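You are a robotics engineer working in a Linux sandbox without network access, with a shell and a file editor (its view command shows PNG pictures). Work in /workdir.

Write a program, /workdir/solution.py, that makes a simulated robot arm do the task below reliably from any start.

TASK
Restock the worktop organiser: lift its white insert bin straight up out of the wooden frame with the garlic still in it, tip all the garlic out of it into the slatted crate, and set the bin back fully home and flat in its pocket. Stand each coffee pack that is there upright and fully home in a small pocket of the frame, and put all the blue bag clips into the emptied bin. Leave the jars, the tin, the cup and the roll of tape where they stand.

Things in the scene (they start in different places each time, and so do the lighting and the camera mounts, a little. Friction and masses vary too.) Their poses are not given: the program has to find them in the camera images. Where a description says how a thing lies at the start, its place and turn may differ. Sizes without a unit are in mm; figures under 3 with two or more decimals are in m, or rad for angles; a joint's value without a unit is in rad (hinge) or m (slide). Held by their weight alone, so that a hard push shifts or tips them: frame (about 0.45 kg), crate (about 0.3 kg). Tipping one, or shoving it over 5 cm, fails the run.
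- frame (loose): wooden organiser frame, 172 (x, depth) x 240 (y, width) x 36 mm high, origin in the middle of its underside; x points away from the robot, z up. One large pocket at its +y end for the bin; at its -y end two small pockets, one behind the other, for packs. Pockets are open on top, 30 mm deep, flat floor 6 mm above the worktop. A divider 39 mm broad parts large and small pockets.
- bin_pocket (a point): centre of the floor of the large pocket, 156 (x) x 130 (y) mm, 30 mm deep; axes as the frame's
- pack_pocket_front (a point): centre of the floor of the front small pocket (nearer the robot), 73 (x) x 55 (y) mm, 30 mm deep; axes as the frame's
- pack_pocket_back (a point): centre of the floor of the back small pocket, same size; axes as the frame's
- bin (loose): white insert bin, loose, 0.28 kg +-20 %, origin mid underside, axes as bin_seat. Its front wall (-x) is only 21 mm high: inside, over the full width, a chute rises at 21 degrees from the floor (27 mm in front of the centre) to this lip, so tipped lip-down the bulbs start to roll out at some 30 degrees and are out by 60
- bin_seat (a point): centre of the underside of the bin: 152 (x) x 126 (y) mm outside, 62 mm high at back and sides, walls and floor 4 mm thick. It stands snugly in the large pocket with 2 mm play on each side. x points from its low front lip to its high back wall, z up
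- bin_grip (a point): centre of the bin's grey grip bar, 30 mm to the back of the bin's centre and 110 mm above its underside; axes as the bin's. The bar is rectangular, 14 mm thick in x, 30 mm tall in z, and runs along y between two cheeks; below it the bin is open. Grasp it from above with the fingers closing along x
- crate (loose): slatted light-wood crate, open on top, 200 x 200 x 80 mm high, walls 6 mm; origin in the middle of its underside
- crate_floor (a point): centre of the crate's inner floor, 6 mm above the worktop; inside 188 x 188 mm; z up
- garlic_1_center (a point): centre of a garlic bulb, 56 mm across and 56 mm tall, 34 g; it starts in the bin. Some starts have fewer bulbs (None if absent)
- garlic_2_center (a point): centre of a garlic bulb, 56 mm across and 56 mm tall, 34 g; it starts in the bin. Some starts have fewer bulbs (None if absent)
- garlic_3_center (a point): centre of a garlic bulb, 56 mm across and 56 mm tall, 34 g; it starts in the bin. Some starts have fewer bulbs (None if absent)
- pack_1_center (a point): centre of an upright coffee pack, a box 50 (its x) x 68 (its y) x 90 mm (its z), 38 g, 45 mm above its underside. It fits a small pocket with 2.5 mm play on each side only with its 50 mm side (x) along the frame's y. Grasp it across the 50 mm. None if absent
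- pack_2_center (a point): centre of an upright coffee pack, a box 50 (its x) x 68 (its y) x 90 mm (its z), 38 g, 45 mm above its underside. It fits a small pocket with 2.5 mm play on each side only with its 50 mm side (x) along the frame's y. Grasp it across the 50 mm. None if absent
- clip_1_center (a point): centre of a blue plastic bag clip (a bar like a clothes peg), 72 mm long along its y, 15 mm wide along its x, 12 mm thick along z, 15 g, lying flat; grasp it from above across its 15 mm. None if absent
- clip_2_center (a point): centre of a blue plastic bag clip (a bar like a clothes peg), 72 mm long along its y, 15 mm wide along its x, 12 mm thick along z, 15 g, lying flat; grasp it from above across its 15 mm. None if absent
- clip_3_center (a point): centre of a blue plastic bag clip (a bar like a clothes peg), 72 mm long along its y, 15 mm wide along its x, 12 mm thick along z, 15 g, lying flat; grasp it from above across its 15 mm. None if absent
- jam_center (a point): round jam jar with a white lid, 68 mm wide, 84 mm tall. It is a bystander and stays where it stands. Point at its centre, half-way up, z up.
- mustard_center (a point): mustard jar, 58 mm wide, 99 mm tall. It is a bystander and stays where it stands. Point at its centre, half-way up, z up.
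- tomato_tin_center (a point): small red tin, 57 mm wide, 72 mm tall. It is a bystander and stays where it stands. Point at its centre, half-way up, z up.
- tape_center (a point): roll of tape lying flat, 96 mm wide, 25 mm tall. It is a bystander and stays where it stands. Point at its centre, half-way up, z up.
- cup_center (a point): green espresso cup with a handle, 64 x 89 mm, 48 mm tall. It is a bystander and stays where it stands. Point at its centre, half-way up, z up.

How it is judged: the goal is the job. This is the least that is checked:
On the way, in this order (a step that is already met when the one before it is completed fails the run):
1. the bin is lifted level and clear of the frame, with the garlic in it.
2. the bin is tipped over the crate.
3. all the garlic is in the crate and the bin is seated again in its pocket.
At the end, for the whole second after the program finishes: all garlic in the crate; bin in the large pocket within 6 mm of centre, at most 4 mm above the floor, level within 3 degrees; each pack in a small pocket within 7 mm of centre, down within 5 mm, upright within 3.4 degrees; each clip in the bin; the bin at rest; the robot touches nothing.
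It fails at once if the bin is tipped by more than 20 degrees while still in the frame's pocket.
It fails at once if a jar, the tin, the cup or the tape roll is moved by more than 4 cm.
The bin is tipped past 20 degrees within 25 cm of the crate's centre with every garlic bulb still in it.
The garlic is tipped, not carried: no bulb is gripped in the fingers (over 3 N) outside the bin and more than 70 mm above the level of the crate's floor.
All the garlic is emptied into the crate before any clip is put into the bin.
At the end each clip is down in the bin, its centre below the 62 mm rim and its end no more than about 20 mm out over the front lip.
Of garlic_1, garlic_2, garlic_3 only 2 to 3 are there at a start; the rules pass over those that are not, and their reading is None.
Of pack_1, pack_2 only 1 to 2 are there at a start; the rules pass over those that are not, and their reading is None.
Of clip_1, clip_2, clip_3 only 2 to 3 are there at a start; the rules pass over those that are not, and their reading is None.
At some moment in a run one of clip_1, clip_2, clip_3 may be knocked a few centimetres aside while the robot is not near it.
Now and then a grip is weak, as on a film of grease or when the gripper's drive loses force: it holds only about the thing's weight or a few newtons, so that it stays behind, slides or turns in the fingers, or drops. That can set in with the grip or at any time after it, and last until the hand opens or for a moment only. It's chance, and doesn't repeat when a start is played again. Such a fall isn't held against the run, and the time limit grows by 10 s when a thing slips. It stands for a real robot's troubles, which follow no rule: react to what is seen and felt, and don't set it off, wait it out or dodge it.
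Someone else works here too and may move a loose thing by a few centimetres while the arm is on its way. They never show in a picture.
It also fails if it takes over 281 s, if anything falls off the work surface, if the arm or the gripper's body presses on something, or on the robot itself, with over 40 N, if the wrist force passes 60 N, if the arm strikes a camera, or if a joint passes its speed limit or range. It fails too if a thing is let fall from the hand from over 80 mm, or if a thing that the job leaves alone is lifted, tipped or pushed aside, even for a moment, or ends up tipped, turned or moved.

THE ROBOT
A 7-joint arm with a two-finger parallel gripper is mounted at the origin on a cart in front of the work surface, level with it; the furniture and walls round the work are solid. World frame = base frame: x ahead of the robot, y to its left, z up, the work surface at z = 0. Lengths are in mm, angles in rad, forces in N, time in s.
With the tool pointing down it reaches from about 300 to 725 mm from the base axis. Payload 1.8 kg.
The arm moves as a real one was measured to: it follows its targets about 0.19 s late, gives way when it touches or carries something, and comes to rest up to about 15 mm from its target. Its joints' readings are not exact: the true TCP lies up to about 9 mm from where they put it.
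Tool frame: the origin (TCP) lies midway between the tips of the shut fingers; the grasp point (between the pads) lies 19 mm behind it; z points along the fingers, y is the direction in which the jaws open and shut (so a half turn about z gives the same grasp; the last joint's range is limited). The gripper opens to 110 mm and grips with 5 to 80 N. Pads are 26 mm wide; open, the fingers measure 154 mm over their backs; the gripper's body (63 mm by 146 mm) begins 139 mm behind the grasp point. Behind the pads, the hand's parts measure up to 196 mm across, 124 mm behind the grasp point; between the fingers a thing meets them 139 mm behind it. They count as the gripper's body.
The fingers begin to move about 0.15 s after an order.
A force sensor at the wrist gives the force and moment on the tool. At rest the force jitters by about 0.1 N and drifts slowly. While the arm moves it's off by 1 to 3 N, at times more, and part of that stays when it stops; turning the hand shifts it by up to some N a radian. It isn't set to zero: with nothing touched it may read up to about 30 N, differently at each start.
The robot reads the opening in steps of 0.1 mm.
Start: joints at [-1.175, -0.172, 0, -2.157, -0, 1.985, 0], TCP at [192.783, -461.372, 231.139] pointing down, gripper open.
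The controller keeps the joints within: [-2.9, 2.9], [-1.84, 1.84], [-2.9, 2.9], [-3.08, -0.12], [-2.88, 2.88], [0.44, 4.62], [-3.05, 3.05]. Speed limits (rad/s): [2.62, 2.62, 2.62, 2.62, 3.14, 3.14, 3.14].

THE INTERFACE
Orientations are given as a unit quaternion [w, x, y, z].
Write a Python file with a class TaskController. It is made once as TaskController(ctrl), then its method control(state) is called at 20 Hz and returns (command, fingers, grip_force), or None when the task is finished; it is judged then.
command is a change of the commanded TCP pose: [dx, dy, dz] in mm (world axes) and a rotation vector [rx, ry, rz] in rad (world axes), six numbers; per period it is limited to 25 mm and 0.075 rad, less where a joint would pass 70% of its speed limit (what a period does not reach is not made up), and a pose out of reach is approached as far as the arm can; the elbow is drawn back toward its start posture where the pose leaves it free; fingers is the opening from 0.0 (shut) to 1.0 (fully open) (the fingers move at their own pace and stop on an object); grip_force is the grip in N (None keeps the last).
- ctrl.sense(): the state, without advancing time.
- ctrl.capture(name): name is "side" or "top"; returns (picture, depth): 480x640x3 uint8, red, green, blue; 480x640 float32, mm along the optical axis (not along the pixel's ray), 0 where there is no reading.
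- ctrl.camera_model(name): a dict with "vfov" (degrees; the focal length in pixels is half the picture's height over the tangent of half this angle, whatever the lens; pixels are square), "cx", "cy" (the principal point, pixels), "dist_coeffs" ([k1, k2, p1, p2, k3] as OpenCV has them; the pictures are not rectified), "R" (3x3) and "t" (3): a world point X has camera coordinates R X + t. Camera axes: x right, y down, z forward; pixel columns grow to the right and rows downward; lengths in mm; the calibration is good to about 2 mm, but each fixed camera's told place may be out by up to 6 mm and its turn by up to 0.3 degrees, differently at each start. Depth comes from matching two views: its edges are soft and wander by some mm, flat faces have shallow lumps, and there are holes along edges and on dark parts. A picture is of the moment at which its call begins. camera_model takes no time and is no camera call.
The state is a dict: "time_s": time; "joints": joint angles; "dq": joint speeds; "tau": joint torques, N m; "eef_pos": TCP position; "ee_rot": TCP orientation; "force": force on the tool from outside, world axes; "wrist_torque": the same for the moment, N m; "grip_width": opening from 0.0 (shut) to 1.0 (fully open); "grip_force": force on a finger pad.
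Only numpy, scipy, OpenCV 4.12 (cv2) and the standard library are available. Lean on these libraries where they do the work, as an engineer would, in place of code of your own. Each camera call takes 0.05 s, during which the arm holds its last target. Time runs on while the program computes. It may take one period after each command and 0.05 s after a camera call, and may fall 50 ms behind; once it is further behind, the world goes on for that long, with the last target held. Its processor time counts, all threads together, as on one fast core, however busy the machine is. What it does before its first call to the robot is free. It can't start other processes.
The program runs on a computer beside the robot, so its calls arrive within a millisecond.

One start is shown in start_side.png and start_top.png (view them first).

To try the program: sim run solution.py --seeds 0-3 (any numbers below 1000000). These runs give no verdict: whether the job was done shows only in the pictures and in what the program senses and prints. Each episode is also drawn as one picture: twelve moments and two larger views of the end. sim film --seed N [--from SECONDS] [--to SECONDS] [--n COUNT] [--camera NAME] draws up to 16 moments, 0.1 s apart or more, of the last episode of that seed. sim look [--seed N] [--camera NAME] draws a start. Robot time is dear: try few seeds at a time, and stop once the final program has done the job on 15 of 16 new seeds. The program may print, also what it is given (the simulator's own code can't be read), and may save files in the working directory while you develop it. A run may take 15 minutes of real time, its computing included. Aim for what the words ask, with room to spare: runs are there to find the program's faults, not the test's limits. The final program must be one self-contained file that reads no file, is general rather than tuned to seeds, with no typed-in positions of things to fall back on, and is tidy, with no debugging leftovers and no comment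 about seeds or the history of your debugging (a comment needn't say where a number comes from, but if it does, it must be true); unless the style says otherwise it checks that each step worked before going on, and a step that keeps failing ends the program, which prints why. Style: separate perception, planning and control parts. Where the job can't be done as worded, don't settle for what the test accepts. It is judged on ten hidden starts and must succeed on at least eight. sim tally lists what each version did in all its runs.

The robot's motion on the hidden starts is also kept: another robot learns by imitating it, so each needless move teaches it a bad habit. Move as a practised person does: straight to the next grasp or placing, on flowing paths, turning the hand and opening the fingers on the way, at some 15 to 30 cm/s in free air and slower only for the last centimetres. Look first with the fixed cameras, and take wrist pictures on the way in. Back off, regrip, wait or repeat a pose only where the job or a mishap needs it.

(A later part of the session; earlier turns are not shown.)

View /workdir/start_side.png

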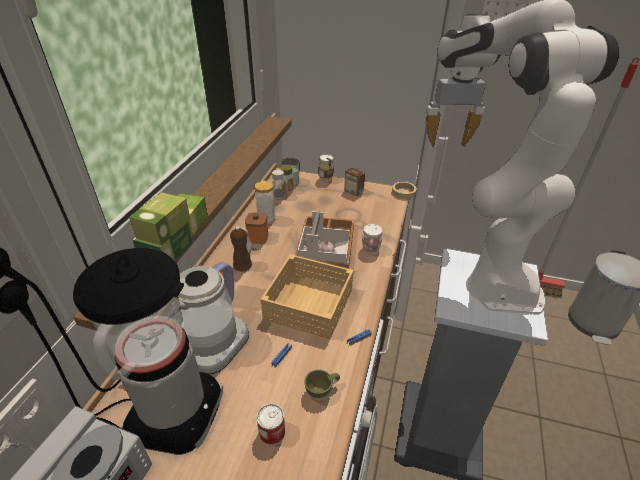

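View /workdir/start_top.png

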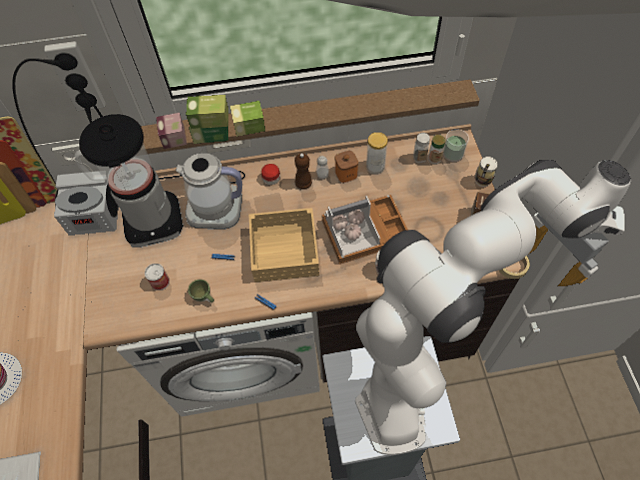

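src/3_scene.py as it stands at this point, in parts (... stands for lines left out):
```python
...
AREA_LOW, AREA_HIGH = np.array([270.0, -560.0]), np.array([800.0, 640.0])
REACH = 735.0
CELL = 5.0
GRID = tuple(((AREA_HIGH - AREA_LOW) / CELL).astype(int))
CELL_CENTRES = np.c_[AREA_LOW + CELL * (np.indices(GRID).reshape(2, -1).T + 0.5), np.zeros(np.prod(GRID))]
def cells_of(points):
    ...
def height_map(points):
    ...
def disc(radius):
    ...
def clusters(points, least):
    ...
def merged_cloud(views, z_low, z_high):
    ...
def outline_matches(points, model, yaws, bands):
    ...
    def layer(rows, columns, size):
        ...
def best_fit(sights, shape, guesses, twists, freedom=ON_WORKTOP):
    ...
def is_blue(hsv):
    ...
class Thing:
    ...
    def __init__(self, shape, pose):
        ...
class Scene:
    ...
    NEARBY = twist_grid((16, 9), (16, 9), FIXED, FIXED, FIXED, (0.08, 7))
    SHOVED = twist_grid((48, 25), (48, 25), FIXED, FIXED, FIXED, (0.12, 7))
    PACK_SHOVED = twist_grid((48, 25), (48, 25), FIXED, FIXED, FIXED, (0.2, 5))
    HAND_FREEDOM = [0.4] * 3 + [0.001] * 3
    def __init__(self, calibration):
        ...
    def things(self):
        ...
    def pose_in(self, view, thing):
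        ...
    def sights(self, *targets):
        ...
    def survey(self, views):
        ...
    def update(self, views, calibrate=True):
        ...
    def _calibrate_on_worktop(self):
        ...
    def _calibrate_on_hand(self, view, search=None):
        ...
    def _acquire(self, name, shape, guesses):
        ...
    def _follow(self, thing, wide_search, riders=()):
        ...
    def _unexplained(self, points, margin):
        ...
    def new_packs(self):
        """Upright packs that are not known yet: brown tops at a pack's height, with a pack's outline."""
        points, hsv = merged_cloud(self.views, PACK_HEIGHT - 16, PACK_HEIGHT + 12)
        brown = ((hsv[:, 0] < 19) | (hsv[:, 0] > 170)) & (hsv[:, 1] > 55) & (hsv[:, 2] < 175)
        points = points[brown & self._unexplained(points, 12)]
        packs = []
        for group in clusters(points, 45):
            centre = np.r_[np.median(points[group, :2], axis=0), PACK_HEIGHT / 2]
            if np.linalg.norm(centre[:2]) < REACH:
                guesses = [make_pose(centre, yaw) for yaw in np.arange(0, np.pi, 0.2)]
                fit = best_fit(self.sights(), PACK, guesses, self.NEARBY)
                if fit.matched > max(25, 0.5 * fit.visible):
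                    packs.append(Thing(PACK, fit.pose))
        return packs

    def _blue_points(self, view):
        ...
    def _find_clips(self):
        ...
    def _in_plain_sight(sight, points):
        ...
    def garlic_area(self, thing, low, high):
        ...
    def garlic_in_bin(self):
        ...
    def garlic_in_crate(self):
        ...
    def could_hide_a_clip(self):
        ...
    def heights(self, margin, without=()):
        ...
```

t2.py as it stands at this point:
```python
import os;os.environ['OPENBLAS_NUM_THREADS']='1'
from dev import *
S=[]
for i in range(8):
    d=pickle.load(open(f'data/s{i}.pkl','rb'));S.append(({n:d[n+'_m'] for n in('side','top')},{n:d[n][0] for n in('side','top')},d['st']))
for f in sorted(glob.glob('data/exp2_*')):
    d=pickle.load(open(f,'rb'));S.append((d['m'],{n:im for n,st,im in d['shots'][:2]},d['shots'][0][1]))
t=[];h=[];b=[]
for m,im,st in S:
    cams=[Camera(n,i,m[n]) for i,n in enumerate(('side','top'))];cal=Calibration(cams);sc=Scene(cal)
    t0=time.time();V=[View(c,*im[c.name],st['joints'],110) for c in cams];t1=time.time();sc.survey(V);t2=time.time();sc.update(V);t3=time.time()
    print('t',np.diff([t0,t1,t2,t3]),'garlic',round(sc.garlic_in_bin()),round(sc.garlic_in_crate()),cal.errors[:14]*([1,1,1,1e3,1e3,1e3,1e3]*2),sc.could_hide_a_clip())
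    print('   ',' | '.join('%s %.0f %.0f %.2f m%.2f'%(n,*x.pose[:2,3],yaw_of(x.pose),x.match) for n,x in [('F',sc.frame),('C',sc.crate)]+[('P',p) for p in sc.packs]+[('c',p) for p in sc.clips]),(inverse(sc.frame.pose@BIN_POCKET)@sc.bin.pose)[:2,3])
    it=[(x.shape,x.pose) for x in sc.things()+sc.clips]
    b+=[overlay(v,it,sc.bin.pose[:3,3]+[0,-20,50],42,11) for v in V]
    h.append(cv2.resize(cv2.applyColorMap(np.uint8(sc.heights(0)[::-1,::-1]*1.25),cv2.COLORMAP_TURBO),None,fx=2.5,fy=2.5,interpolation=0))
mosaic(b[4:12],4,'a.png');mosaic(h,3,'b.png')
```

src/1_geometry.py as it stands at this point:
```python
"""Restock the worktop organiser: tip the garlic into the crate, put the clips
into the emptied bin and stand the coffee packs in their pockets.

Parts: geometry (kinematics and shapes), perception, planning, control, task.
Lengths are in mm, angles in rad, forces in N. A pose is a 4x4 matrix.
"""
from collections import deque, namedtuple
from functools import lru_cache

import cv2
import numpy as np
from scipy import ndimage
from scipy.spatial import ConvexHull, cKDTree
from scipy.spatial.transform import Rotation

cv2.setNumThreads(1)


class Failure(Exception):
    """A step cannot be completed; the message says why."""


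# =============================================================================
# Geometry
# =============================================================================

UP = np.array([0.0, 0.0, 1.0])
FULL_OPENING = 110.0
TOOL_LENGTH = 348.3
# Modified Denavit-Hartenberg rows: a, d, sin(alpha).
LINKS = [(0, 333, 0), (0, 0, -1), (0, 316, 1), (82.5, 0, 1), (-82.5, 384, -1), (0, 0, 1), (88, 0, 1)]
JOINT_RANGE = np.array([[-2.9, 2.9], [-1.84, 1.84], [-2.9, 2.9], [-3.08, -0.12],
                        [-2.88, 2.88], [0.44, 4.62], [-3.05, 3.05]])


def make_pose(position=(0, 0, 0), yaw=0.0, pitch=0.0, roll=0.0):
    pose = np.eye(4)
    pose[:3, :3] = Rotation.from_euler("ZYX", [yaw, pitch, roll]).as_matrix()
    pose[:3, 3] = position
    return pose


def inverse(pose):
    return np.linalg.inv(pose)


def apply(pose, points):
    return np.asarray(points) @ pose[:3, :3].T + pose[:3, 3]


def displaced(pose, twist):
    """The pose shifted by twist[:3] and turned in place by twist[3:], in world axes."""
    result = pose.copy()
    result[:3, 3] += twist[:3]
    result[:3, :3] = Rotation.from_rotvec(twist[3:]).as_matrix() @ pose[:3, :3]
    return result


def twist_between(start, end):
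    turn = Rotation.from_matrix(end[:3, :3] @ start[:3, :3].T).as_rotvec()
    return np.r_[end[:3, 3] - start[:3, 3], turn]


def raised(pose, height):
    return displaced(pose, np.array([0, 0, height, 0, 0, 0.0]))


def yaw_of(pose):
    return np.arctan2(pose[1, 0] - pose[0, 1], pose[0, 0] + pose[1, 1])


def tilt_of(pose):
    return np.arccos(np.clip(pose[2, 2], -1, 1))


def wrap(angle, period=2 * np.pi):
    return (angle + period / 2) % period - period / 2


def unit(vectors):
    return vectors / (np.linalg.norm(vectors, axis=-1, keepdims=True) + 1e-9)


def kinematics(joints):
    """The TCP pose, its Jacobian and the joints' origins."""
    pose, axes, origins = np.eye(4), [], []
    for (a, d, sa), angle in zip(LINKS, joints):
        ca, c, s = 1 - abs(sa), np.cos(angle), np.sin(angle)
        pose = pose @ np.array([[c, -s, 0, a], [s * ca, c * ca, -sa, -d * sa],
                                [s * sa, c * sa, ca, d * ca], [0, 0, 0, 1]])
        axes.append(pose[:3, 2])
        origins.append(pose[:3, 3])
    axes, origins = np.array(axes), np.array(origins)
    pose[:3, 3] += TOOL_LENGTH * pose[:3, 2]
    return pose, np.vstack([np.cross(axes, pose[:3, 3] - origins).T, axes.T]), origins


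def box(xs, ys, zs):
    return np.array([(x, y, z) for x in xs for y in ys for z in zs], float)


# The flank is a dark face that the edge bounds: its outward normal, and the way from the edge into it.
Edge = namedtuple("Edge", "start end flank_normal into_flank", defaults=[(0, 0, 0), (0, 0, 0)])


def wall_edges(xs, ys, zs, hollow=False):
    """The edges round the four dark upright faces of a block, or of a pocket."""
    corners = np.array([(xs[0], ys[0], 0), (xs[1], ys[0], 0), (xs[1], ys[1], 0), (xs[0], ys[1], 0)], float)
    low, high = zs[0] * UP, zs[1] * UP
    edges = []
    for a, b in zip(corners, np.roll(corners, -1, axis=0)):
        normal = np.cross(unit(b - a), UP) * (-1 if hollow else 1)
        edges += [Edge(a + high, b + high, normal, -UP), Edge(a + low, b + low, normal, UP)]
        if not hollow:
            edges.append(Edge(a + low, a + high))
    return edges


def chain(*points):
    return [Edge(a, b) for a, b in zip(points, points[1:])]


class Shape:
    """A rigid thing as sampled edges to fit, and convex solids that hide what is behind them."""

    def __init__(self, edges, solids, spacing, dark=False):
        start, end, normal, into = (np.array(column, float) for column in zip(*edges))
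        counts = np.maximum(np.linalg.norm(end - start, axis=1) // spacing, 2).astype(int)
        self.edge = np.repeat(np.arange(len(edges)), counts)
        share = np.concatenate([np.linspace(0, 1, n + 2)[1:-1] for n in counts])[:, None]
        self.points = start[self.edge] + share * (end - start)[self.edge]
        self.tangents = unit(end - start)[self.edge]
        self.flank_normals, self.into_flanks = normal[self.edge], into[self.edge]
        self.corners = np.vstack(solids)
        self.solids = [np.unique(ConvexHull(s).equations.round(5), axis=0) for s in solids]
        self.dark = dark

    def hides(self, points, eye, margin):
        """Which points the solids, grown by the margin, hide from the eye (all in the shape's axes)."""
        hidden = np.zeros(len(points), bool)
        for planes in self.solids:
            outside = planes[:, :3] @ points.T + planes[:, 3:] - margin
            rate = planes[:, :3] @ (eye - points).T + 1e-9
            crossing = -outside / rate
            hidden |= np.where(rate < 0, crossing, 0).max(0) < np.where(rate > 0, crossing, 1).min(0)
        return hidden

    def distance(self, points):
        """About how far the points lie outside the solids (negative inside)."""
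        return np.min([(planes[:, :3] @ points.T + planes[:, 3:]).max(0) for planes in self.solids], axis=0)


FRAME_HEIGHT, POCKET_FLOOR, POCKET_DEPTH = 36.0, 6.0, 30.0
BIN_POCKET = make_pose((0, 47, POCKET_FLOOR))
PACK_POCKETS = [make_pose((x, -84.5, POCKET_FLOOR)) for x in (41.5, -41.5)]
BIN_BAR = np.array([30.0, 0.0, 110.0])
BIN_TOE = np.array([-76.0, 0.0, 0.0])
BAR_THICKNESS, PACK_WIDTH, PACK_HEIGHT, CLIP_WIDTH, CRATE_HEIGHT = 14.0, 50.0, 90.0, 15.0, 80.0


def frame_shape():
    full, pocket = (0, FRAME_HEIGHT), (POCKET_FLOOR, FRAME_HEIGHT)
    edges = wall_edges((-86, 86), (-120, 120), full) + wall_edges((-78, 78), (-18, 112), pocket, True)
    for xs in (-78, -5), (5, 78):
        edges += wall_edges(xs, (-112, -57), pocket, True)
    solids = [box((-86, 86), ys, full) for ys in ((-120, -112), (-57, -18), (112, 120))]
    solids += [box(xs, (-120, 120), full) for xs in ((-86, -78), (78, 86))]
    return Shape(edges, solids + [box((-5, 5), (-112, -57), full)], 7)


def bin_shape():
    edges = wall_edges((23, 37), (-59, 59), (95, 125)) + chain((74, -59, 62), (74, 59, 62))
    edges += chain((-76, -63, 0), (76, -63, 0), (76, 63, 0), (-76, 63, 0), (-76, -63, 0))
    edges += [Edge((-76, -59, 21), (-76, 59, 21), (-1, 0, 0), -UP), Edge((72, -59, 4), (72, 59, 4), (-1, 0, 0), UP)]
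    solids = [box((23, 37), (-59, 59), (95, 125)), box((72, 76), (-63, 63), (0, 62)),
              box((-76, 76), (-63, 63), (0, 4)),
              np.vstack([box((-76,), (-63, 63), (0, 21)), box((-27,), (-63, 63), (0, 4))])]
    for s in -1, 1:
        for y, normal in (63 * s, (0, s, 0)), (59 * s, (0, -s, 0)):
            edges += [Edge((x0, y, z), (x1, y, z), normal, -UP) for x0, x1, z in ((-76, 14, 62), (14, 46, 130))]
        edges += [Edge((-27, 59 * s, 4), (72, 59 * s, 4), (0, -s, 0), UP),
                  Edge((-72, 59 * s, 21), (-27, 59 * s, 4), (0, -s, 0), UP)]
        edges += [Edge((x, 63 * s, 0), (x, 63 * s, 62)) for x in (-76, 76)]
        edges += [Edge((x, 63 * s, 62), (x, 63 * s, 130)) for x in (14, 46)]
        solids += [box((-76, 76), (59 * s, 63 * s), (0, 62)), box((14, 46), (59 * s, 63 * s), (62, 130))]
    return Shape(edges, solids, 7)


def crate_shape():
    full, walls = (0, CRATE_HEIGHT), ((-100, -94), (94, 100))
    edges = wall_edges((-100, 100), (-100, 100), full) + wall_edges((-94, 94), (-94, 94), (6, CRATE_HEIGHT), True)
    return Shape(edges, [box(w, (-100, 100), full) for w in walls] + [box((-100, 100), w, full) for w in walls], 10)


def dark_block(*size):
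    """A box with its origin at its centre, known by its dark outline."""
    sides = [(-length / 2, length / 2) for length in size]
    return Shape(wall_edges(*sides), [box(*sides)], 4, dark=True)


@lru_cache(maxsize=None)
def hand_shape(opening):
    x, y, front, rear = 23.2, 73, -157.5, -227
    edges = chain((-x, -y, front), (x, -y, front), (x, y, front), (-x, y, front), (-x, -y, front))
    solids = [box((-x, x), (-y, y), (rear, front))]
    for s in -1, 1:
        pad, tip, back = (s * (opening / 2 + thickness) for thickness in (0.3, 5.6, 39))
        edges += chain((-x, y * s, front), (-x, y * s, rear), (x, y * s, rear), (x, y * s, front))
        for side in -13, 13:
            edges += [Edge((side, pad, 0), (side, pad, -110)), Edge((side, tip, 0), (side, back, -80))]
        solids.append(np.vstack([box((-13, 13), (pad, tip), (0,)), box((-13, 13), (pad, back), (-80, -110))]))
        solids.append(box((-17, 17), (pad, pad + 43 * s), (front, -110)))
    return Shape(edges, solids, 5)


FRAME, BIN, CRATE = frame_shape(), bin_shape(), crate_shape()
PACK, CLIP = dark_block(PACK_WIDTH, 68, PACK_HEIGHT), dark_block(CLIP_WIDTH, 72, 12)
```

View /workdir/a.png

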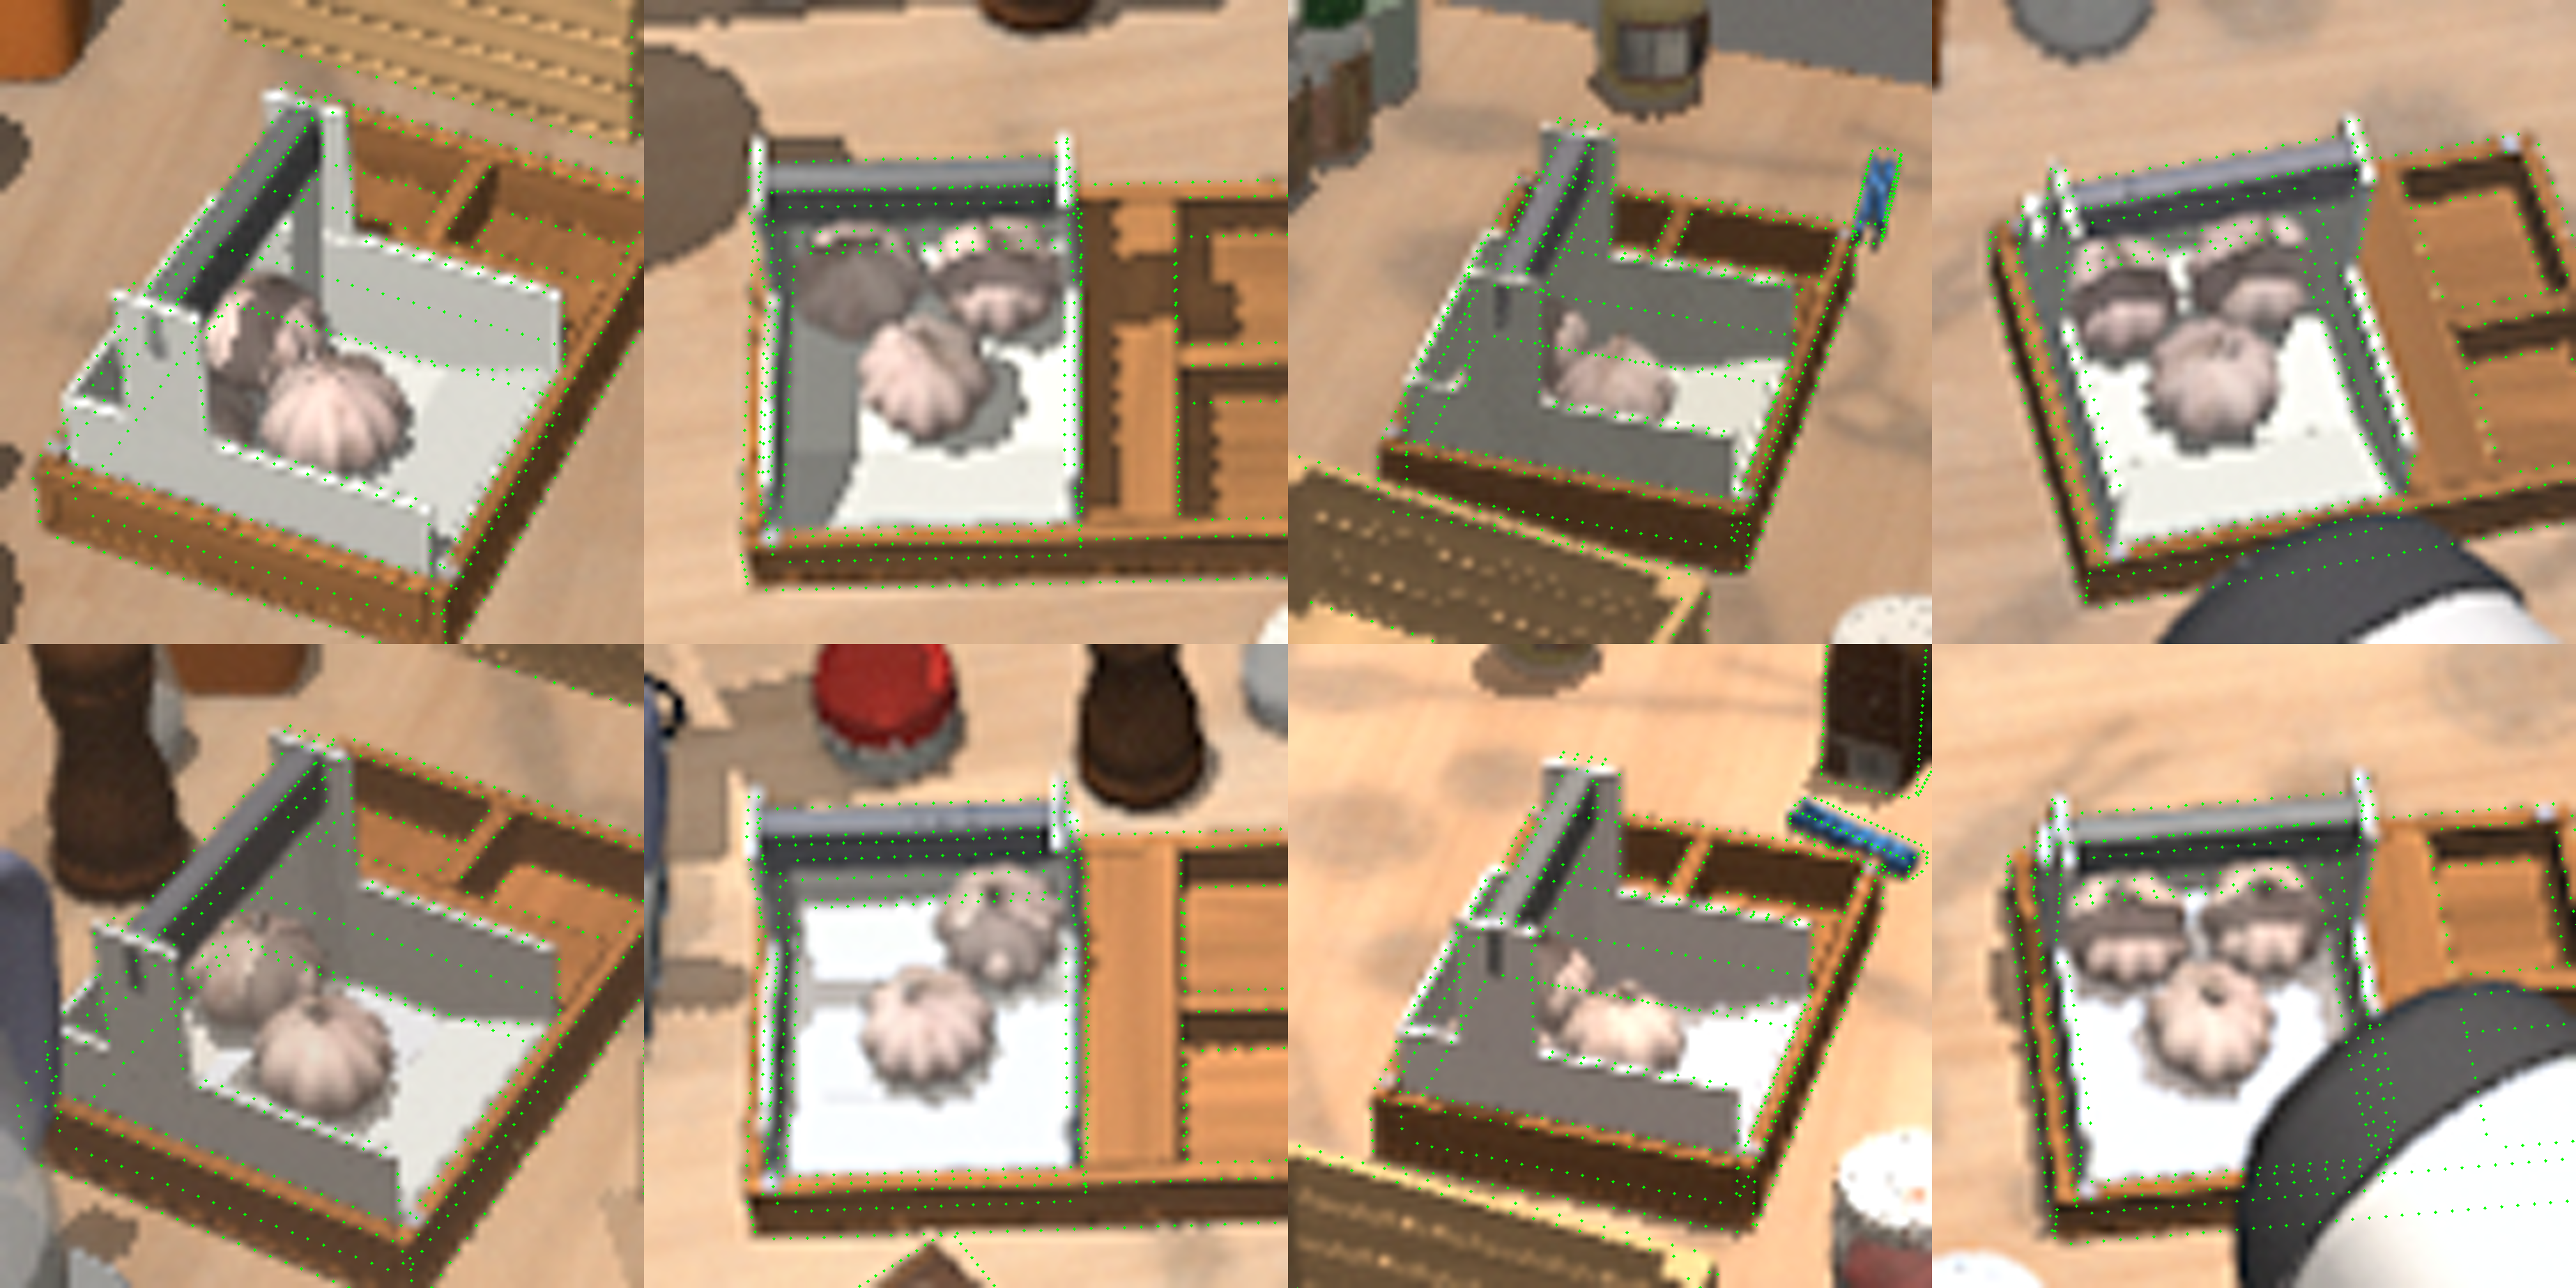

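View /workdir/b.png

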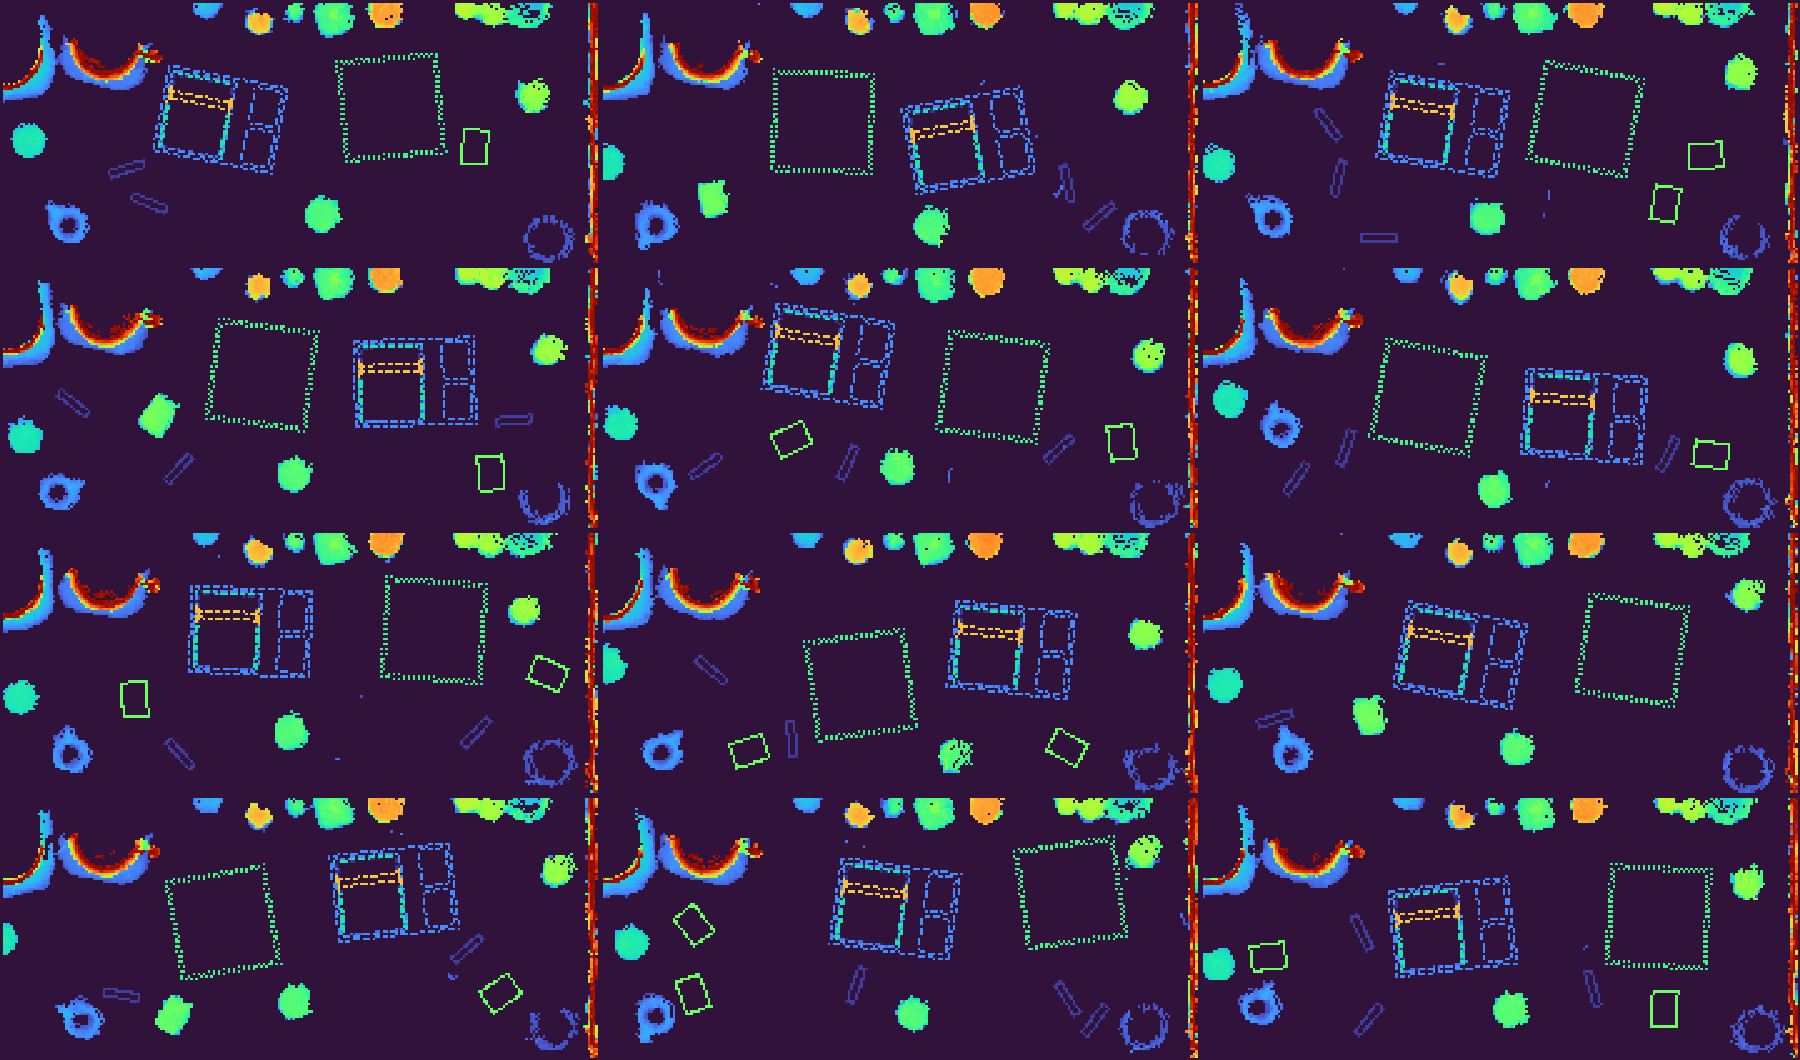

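```bash
cd /workdir; sed -i 's/max(25, 0.5 \* fit.visible)/max(25, 0.3 * fit.visible)/' src/3_scene.py; sed -i 's/^    b+=.*/    b+=[overlay(v,it,p.pose[:3,3],26,7) for p in sc.packs for v in V if v.unblocked(p.pose[None,:3,3],150)[0]]/; s/mosaic(b\[4:12\],4/mosaic(b,6/' t2.py; python3 t2.py | grep -o "P [^|]*"|tr '\n' ' '
```

View /workdir/a.png

```text
P 507 -309 1.49 m0.50  P 402 416 1.77 m0.47  P 393 -290 1.40 m0.59  P 489 -371 0.06 m0.63  P 384 -342 1.66 m0.74  P 504 323 1.21 m0.48  P 446 -403 1.69 m0.67  P 452 258 0.44 m0.52  P 421 -382 2.99 m0.73  P 462 371 1.63 m0.61  P 513 -455 2.73 m0.56  P 365 -294 2.62 m0.67  P 358 342 0.32 m0.68  P 428 301 1.75 m0.48  P 357 293 1.29 m0.49  P 404 -360 0.60 m0.68  P 402 455 1.92 m0.53  P 540 453 2.23 m0.52  P 373 -290 1.57 m0.67  P 477 504 0.13 m0.61
```

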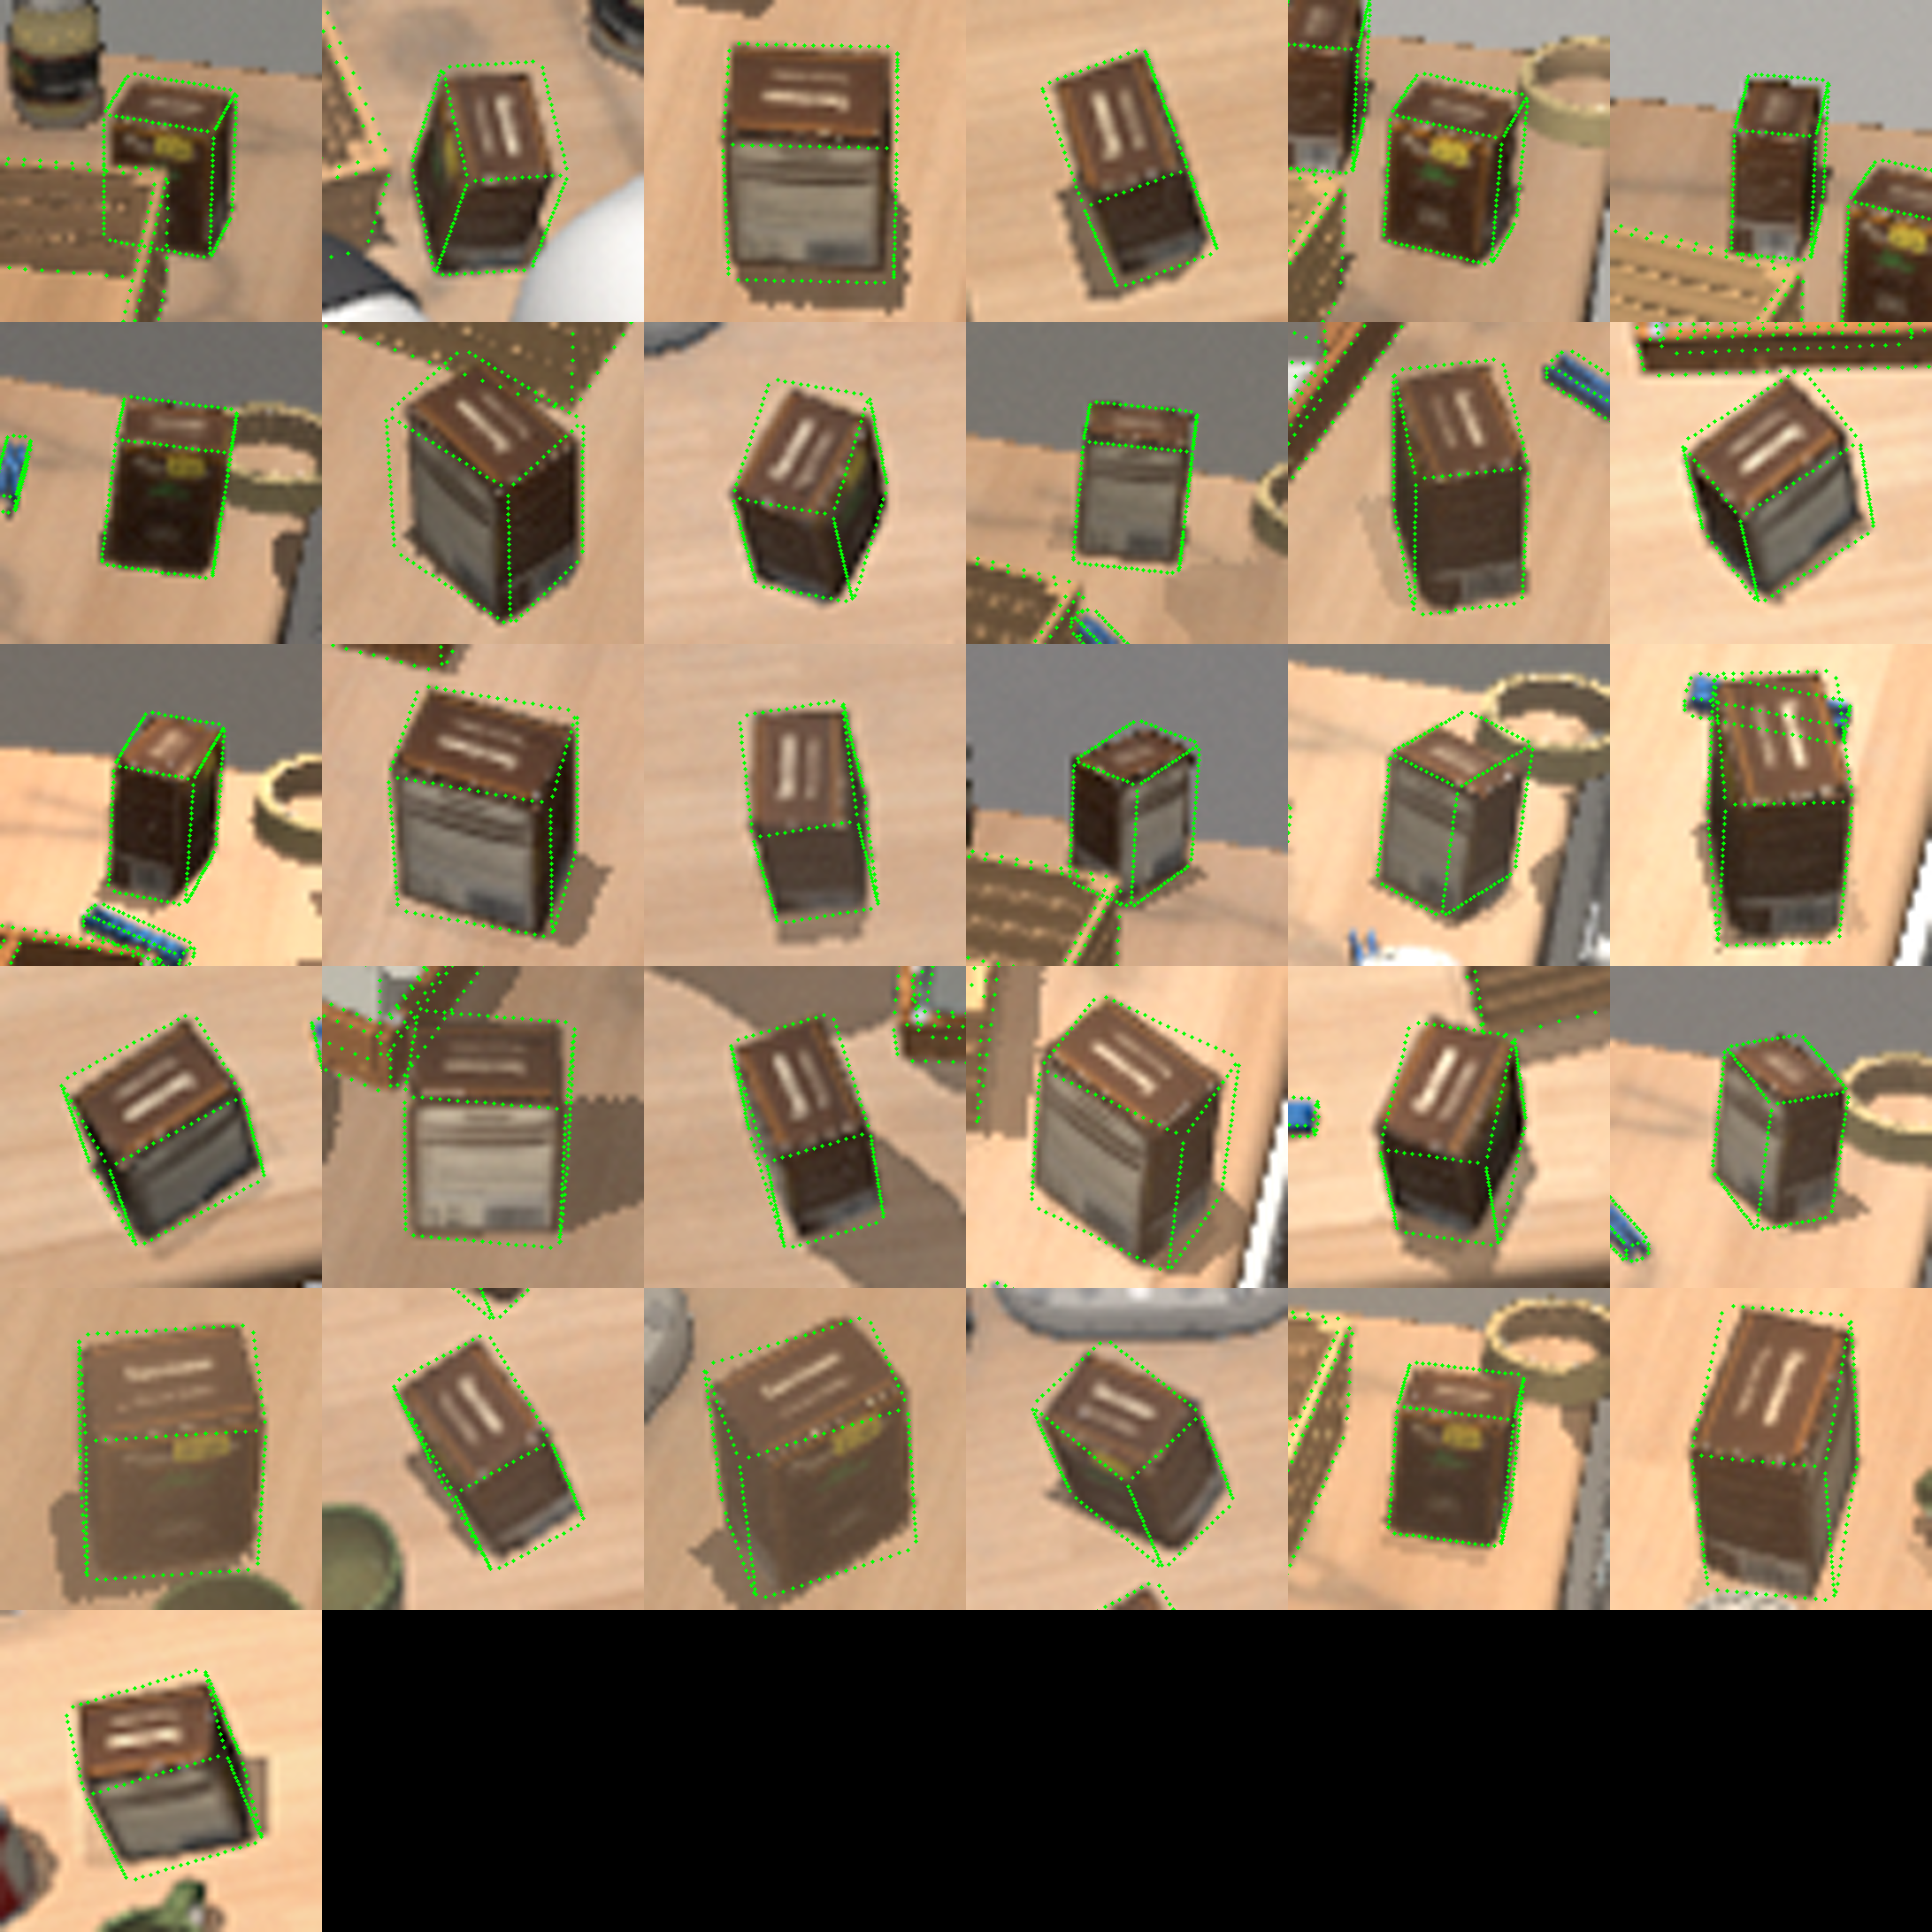

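```bash
cd /workdir; sed -n '1,7p' t2.py > t3.py; cat >> t3.py <<'E'
import itertools,inspect
SC=[]
for m,im,st in S:
    cams=[Camera(n,i,m[n]) for i,n in enumerate(('side','top'))];sc=Scene(Calibration(cams));sc.survey([View(c,*im[c.name],st['joints'],110) for c in cams]);SC.append(sc)
def sc_pack(p):
    sides=[(-p[0]/2,p[0]/2),(-p[1]/2,p[1]/2),(p[2]-45,p[3]-45)];sh=Shape(wall_edges(*sides),[box(*sides)],4,dark=True);r=[]
    for sc in SC:
        for k in sc.packs:
            f=best_fit(sc.sights(k),sh,[k.pose],twist_grid((4,5),(4,5),FIXED,FIXED,FIXED,(.15,7)));r.append((search_pose(sc.sights(k),sh,f.pose,np.zeros((1,6)))[1],f.matched/f.visible))
    return np.mean(r,0)[0],np.mean(r,0)[1],np.min(r,0)[1]
p=np.array([45,64,1,88.])
for it in range(2):
  for j in range(4):
    r=[sc_pack(p+d*np.eye(4)[j]) for d in(-2,-1,0,1,2)];k=np.argmax([x[0] for x in r]);p[j]+=k-2;print(p,np.array(r)[:,0]*100,r[k])
src=open('src/1_geometry.py').read();src=src[src.index('def bin_shape'):src.index('def crate_shape')]
for a,z in itertools.product((8,10,12,14,16),(125,127,129,131,133)):
    exec(src.replace('14',str(a)).replace('46',str(60-a)).replace('130',str(z)));sh=bin_shape()
    print(a,z,round(np.mean([search_pose(sc.sights(sc.bin),sh,sc.frame.pose@BIN_POCKET,np.zeros((1,6)))[1] for sc in SC])*100,2),end=' | ')
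for sc in SC:
    f=refine_pose(sc.sights(sc.bin),BIN,sc.bin.pose,[5,5,5,.05,.05,.05]);print(twist_between(sc.frame.pose@BIN_POCKET,f.pose)*[1,1,1,57,57,57],f[1:])
E
python3 t3.py
```

```text
[45. 64.  1. 88.] [61.14 61.82 61.92 61.86 61.44] (np.float64(0.6192366232614225), np.float64(0.9131990938871445), np.float64(0.6697247706422018))
[45. 64.  1. 88.] [60.9  61.63 61.92 61.79 61.46] (np.float64(0.6192366232614225), np.float64(0.9131990938871445), np.float64(0.6697247706422018))
[45. 64.  0. 88.] [61.83 62.04 61.92 61.83 61.57] (np.float64(0.6204021485016492), np.float64(0.9161628941074198), np.float64(0.6785714285714286))
[45. 64.  0. 88.] [61.07 61.58 62.04 62.04 61.77] (np.float64(0.6204021485016492), np.float64(0.9161628941074198), np.float64(0.6785714285714286))
[45. 64.  0. 88.] [61.48 61.94 62.04 61.87 61.2 ] (np.float64(0.6204021485016492), np.float64(0.9161628941074198), np.float64(0.6785714285714286))
[45. 64.  0. 88.] [61.15 61.84 62.04 61.92 61.46] (np.float64(0.6204021485016492), np.float64(0.9161628941074198), np.float64(0.6785714285714286))
[45. 64.  0. 88.] [61.51 61.83 62.04 61.92 61.83] (np.float64(0.6204021485016492), np.float64(0.9161628941074198), np.float64(0.6785714285714286))
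[45. 64.  0. 88.] [61.07 61.58 62.04 62.04 61.77] (np.float64(0.6204021485016492), np.float64(0.9161628941074198), np.float64(0.6785714285714286))
8 125 56.47 | 8 127 56.01 | 8 129 54.75 | 8 131 53.58 | 8 133 52.64 | 10 125 57.17 | 10 127 56.9 | 10 129 55.84 | 10 131 54.81 | 10 133 54.09 | 12 125 57.48 | 12 127 57.25 | 12 129 56.27 | 12 131 55.28 | 12 133 54.63 | 14 125 56.81 | 14 127 56.67 | 14 129 55.89 | 14 131 55.09 | 14 133 54.61 | 16 125 55.66 | 16 127 55.55 | 16 129 54.82 | 16 131 54.11 | 16 133 53.52 | [ 0.78 -1.23 -0.78 -0.16 -0.2   0.12] (270, 369)
[ 1.96 -3.52 -1.82 -0.65 -0.97  0.69] (238, 350)
[-1.2  -1.37 -2.43 -0.06  1.04 -0.03] (258, 343)
[-0.78 -1.81 -2.26 -0.92  1.   -0.28] (256, 348)
[ 0.67  0.06  0.12 -0.59 -0.16  0.49] (261, 362)
[-0.19 -2.85 -4.01 -0.4   1.28 -0.14] (226, 323)
[ 0.71 -1.93 -0.41 -0.36  0.26 -0.34] (275, 367)
[ 0.45 -1.82 -2.16 -0.12  0.47  0.1 ] (240, 335)
[ 1.39 -1.38 -0.73 -0.03 -0.33 -0.13] (279, 352)
[-0.2  -1.98 -2.72 -1.    0.73 -0.18] (273, 354)
[ 1.11 -3.44 -1.17 -0.37  0.28 -0.17] (274, 367)
[-0.42 -2.78 -2.84 -1.44  0.98 -0.85] (269, 362)
```

```bash
cd /workdir; python3 - <<'E'
s=open('src/1_geometry.py').read()
a=s.index('def bin_shape');b=s.index('def crate_shape')
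s=s[:a]+s[a:b].replace('14','12').replace('46','48').replace('130','125')+s[b:]
s=s.replace("PACK, CLIP = dark_block(PACK_WIDTH, 68, PACK_HEIGHT), dark_block(CLIP_WIDTH, 72, 12)","PACK = dark_block(45, 64, 88)  # its outline in the pictures is a little smaller than its nominal size\nCLIP = dark_block(CLIP_WIDTH, 72, 12)")
open('src/1_geometry.py','w').write(s)
E
sed -i 's/max(25, 0.3 \* fit.visible)/max(25, 0.55 * fit.visible)/' src/3_scene.py
sed -i '/^def sc_pack/,$d' t3.py; cat >> t3.py <<'E'
src=open('src/1_geometry.py').read();src=src[src.index('def bin_shape'):src.index('def crate_shape')]
v1=src.replace("normal, -UP) for x0","UP, normal) for x0")
v2=v1.replace("in (63 * s, (0, s, 0)), (59 * s,","in (64 * s, (0, s, 0)), (58 * s,")
v3=v1.replace("in (63 * s, (0, s, 0)), (59 * s,","in (64.7 * s, (0, s, 0)), (57.3 * s,")
for v in src,v1,v2,v3:
  exec(v);sh=bin_shape();R=[]
  for sc in SC:
    P=sc.frame.pose@BIN_POCKET
    R.append(np.concatenate([twist_between(P,refine_pose(si,sh,P,fr).pose)*[1,1,1,57,57,57] for si,fr in[(sc.sights(sc.bin),[5,5,5,.05,.05,.05]),(sc.sights(sc.bin)[:1],ON_WORKTOP),(sc.sights(sc.bin)[1:],ON_WORKTOP)]]))
  print(np.mean(R,0));print(np.std(R,0));print()
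for sc in SC:
    print([twist_between(t.pose,refine_pose([si],t.shape,t.pose,ON_WORKTOP).pose)[[0,1,5]]*[1,1,57] for t in [sc.frame]+sc.packs for si in sc.sights(t)],[round(p.match,2) for p in sc.packs])
    for c in sc.clips:
        for v in sc.views:
            u,w=v.camera.project(apply(c.pose,[(0,y,3) for y in range(-20,21,5)]))[0].round().astype(int).T;print(np.median(v.hsv[w,u],0),end='')
    print()
E
python3 t3.py | sed 's/array//g'
```

```text
[ 1.   -1.5  -1.09 -0.16 -0.13  0.31  0.23  0.32 -0.   -0.    0.    0.51  0.54 -1.17 -0.   -0.   -0.    0.04]
[0.53 0.86 0.83 0.24 0.31 0.28 0.43 1.14 0.   0.   0.   0.24 0.57 0.9  0.   0.   0.   0.51]

[ 1.   -1.43 -0.29 -0.03 -0.23  0.36  0.51 -0.95 -0.   -0.   -0.    0.45  0.62 -1.3  -0.    0.   -0.    0.15]
[0.57 1.   0.76 0.18 0.28 0.25 0.47 1.14 0.   0.   0.   0.24 0.61 1.12 0.   0.   0.   0.5 ]

[ 0.97 -1.35 -0.19 -0.   -0.21  0.36  0.54 -1.13 -0.   -0.   -0.    0.44  0.61 -1.31 -0.    0.   -0.    0.18]
[0.53 1.08 0.79 0.14 0.23 0.24 0.47 1.25 0.   0.   0.   0.21 0.61 1.13 0.   0.   0.   0.43]

[ 0.89 -1.34 -0.15  0.01 -0.18  0.43  0.55 -1.2  -0.   -0.   -0.    0.47  0.63 -1.29 -0.    0.   -0.    0.19]
[0.56 1.09 0.81 0.11 0.27 0.24 0.47 1.29 0.   0.   0.   0.22 0.62 1.14 0.   0.   0.   0.53]

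[([ 0.16, -0.74,  0.03]), ([ 0.51, -0.51, -0.07]), ([ 0.43, -0.71,  1.33]), ([ 0.07, -0.64, -0.59])] [0.96]
[106. 155.  97.][106. 150. 125.][106.  86. 108.][106. 152. 135.]
[([-0.02, -0.09,  0.81]), ([ 0.99, -2.46, -0.11]), ([ 0.9 , -1.2 , -0.17]), ([ 1.51, -1.42,  0.24])] [0.93]
[105. 148. 120.][ 19.  19. 160.][105. 151.  99.][105. 140. 131.]
[([ 0.16, -0.4 ,  0.06]), ([ 0.4 , -0.37, -0.1 ]), ([0.69, 0.01, 1.16]), ([-0.57, -0.25,  0.2 ]), ([ 0.52,  0.86, -0.13]), ([-0.23, -0.48,  0.5 ])] [0.91, 0.91]
[106. 124.  89.][106. 148. 121.][106. 158. 114.][106. 139. 121.][106. 160. 129.][106. 149. 131.]
[([ 0.14, -0.05,  0.13]), ([ 0.32, -0.56, -0.14]), ([ 0.45, -0.47,  0.03]), ([0., 0., 0.]), ([ 0.13,  0.95, -1.16]), ([-0.2 , -1.05,  1.73])] [0.76, 0.87]
[106. 153. 109.][106. 152. 137.][106. 153. 107.][107. 153. 125.][106. 126.  98.][  0.   3. 194.]
[([ 1.13, -0.84, -0.02]), ([ 1.1 , -0.21,  0.12]), ([ 1.31,  0.53, -1.16]), ([ 1.53, -2.  ,  0.88]), ([ 1.5 , -1.64,  0.17]), ([ 0.93, -0.44, -0.01])] [0.84, 0.93]
[108.  92. 110.][106. 150. 160.][108. 119. 114.][106. 163. 172.][107. 125. 116.][106. 154. 162.]
[([ 0.66, -0.44,  0.21]), ([ 0.12, -0.95, -0.39]), ([ 0.73, -1.03,  0.06]), ([0., 0., 0.])] [0.92]
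[105. 147. 112.][106. 143. 124.][105. 150. 146.][ 15.  15. 113.][106. 151. 143.][105. 140. 140.]
[([ 0.67, -1.52,  0.  ]), ([ 0.52, -1.25,  0.08]), ([ 0.27,  0.04, -0.77]), ([ 0.43, -1.44,  0.16]), ([ 0.87, -2.09,  1.39]), ([-1.35, -0.79, -0.65])] [0.95, 0.91]
[107. 163. 141.][106. 116. 134.][107. 161. 121.][160.   3. 161.]
[([ 0.47, -1.22,  0.08]), ([ 0.75, -1.14, -0.01]), ([ 0.8 ,  0.05, -0.63]), ([ 0.38, -0.97, -0.35]), ([ 0.6 , -0.03,  0.1 ]), ([-0.34, -1.29, -1.35])] [0.82, 0.86]
[106. 156. 176.][106. 157. 109.][ 12. 115. 114.][107. 107. 133.]
[([ 0.44, -0.51, -0.04]), ([ 0.31, -0.44,  0.09]), ([-0.01,  0.3 , -0.38]), ([ 0.47, -0.61,  0.35])] [0.87]
[113.  28.  68.][106. 156. 133.]
[([ 0.21, -0.21,  0.22]), ([ 0.41, -0.64, -0.16]), ([ 0.21, -0.87, -0.91]), ([ 1.44, -0.22,  0.25]), ([ 0.66, -0.63,  0.38]), ([0., 0., 0.])] [0.96, 0.87]
[112.  74. 106.][106. 154. 134.][108. 124. 140.][106. 152. 121.]
[([ 0.93, -1.24,  0.27]), ([ 1.19, -1.86,  0.  ]), ([ 1.11, -2.47,  0.6 ]), ([ 1.78, -1.23, -0.35]), ([ 0.95, -2.24,  0.56]), ([ 1.39, -1.43, -0.09])] [0.93, 0.88]
[109.  86. 127.][109.  97. 128.][107. 108. 120.][ 13.  12. 184.]
[([ 0.24, -0.25,  0.12]), ([ 0.51, -0.11, -0.07]), ([ 0.56, -0.6 , -0.21]), ([-0.22,  0.11,  0.  ]), ([ 0.16,  0.13, -0.25]), ([ 0.25, -0.27,  0.96])] [0.89, 0.97]
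[108.  92. 122.][105. 155. 131.][108. 101. 135.][105. 159. 151.][107. 118. 156.][ 37.  10. 220.]
```

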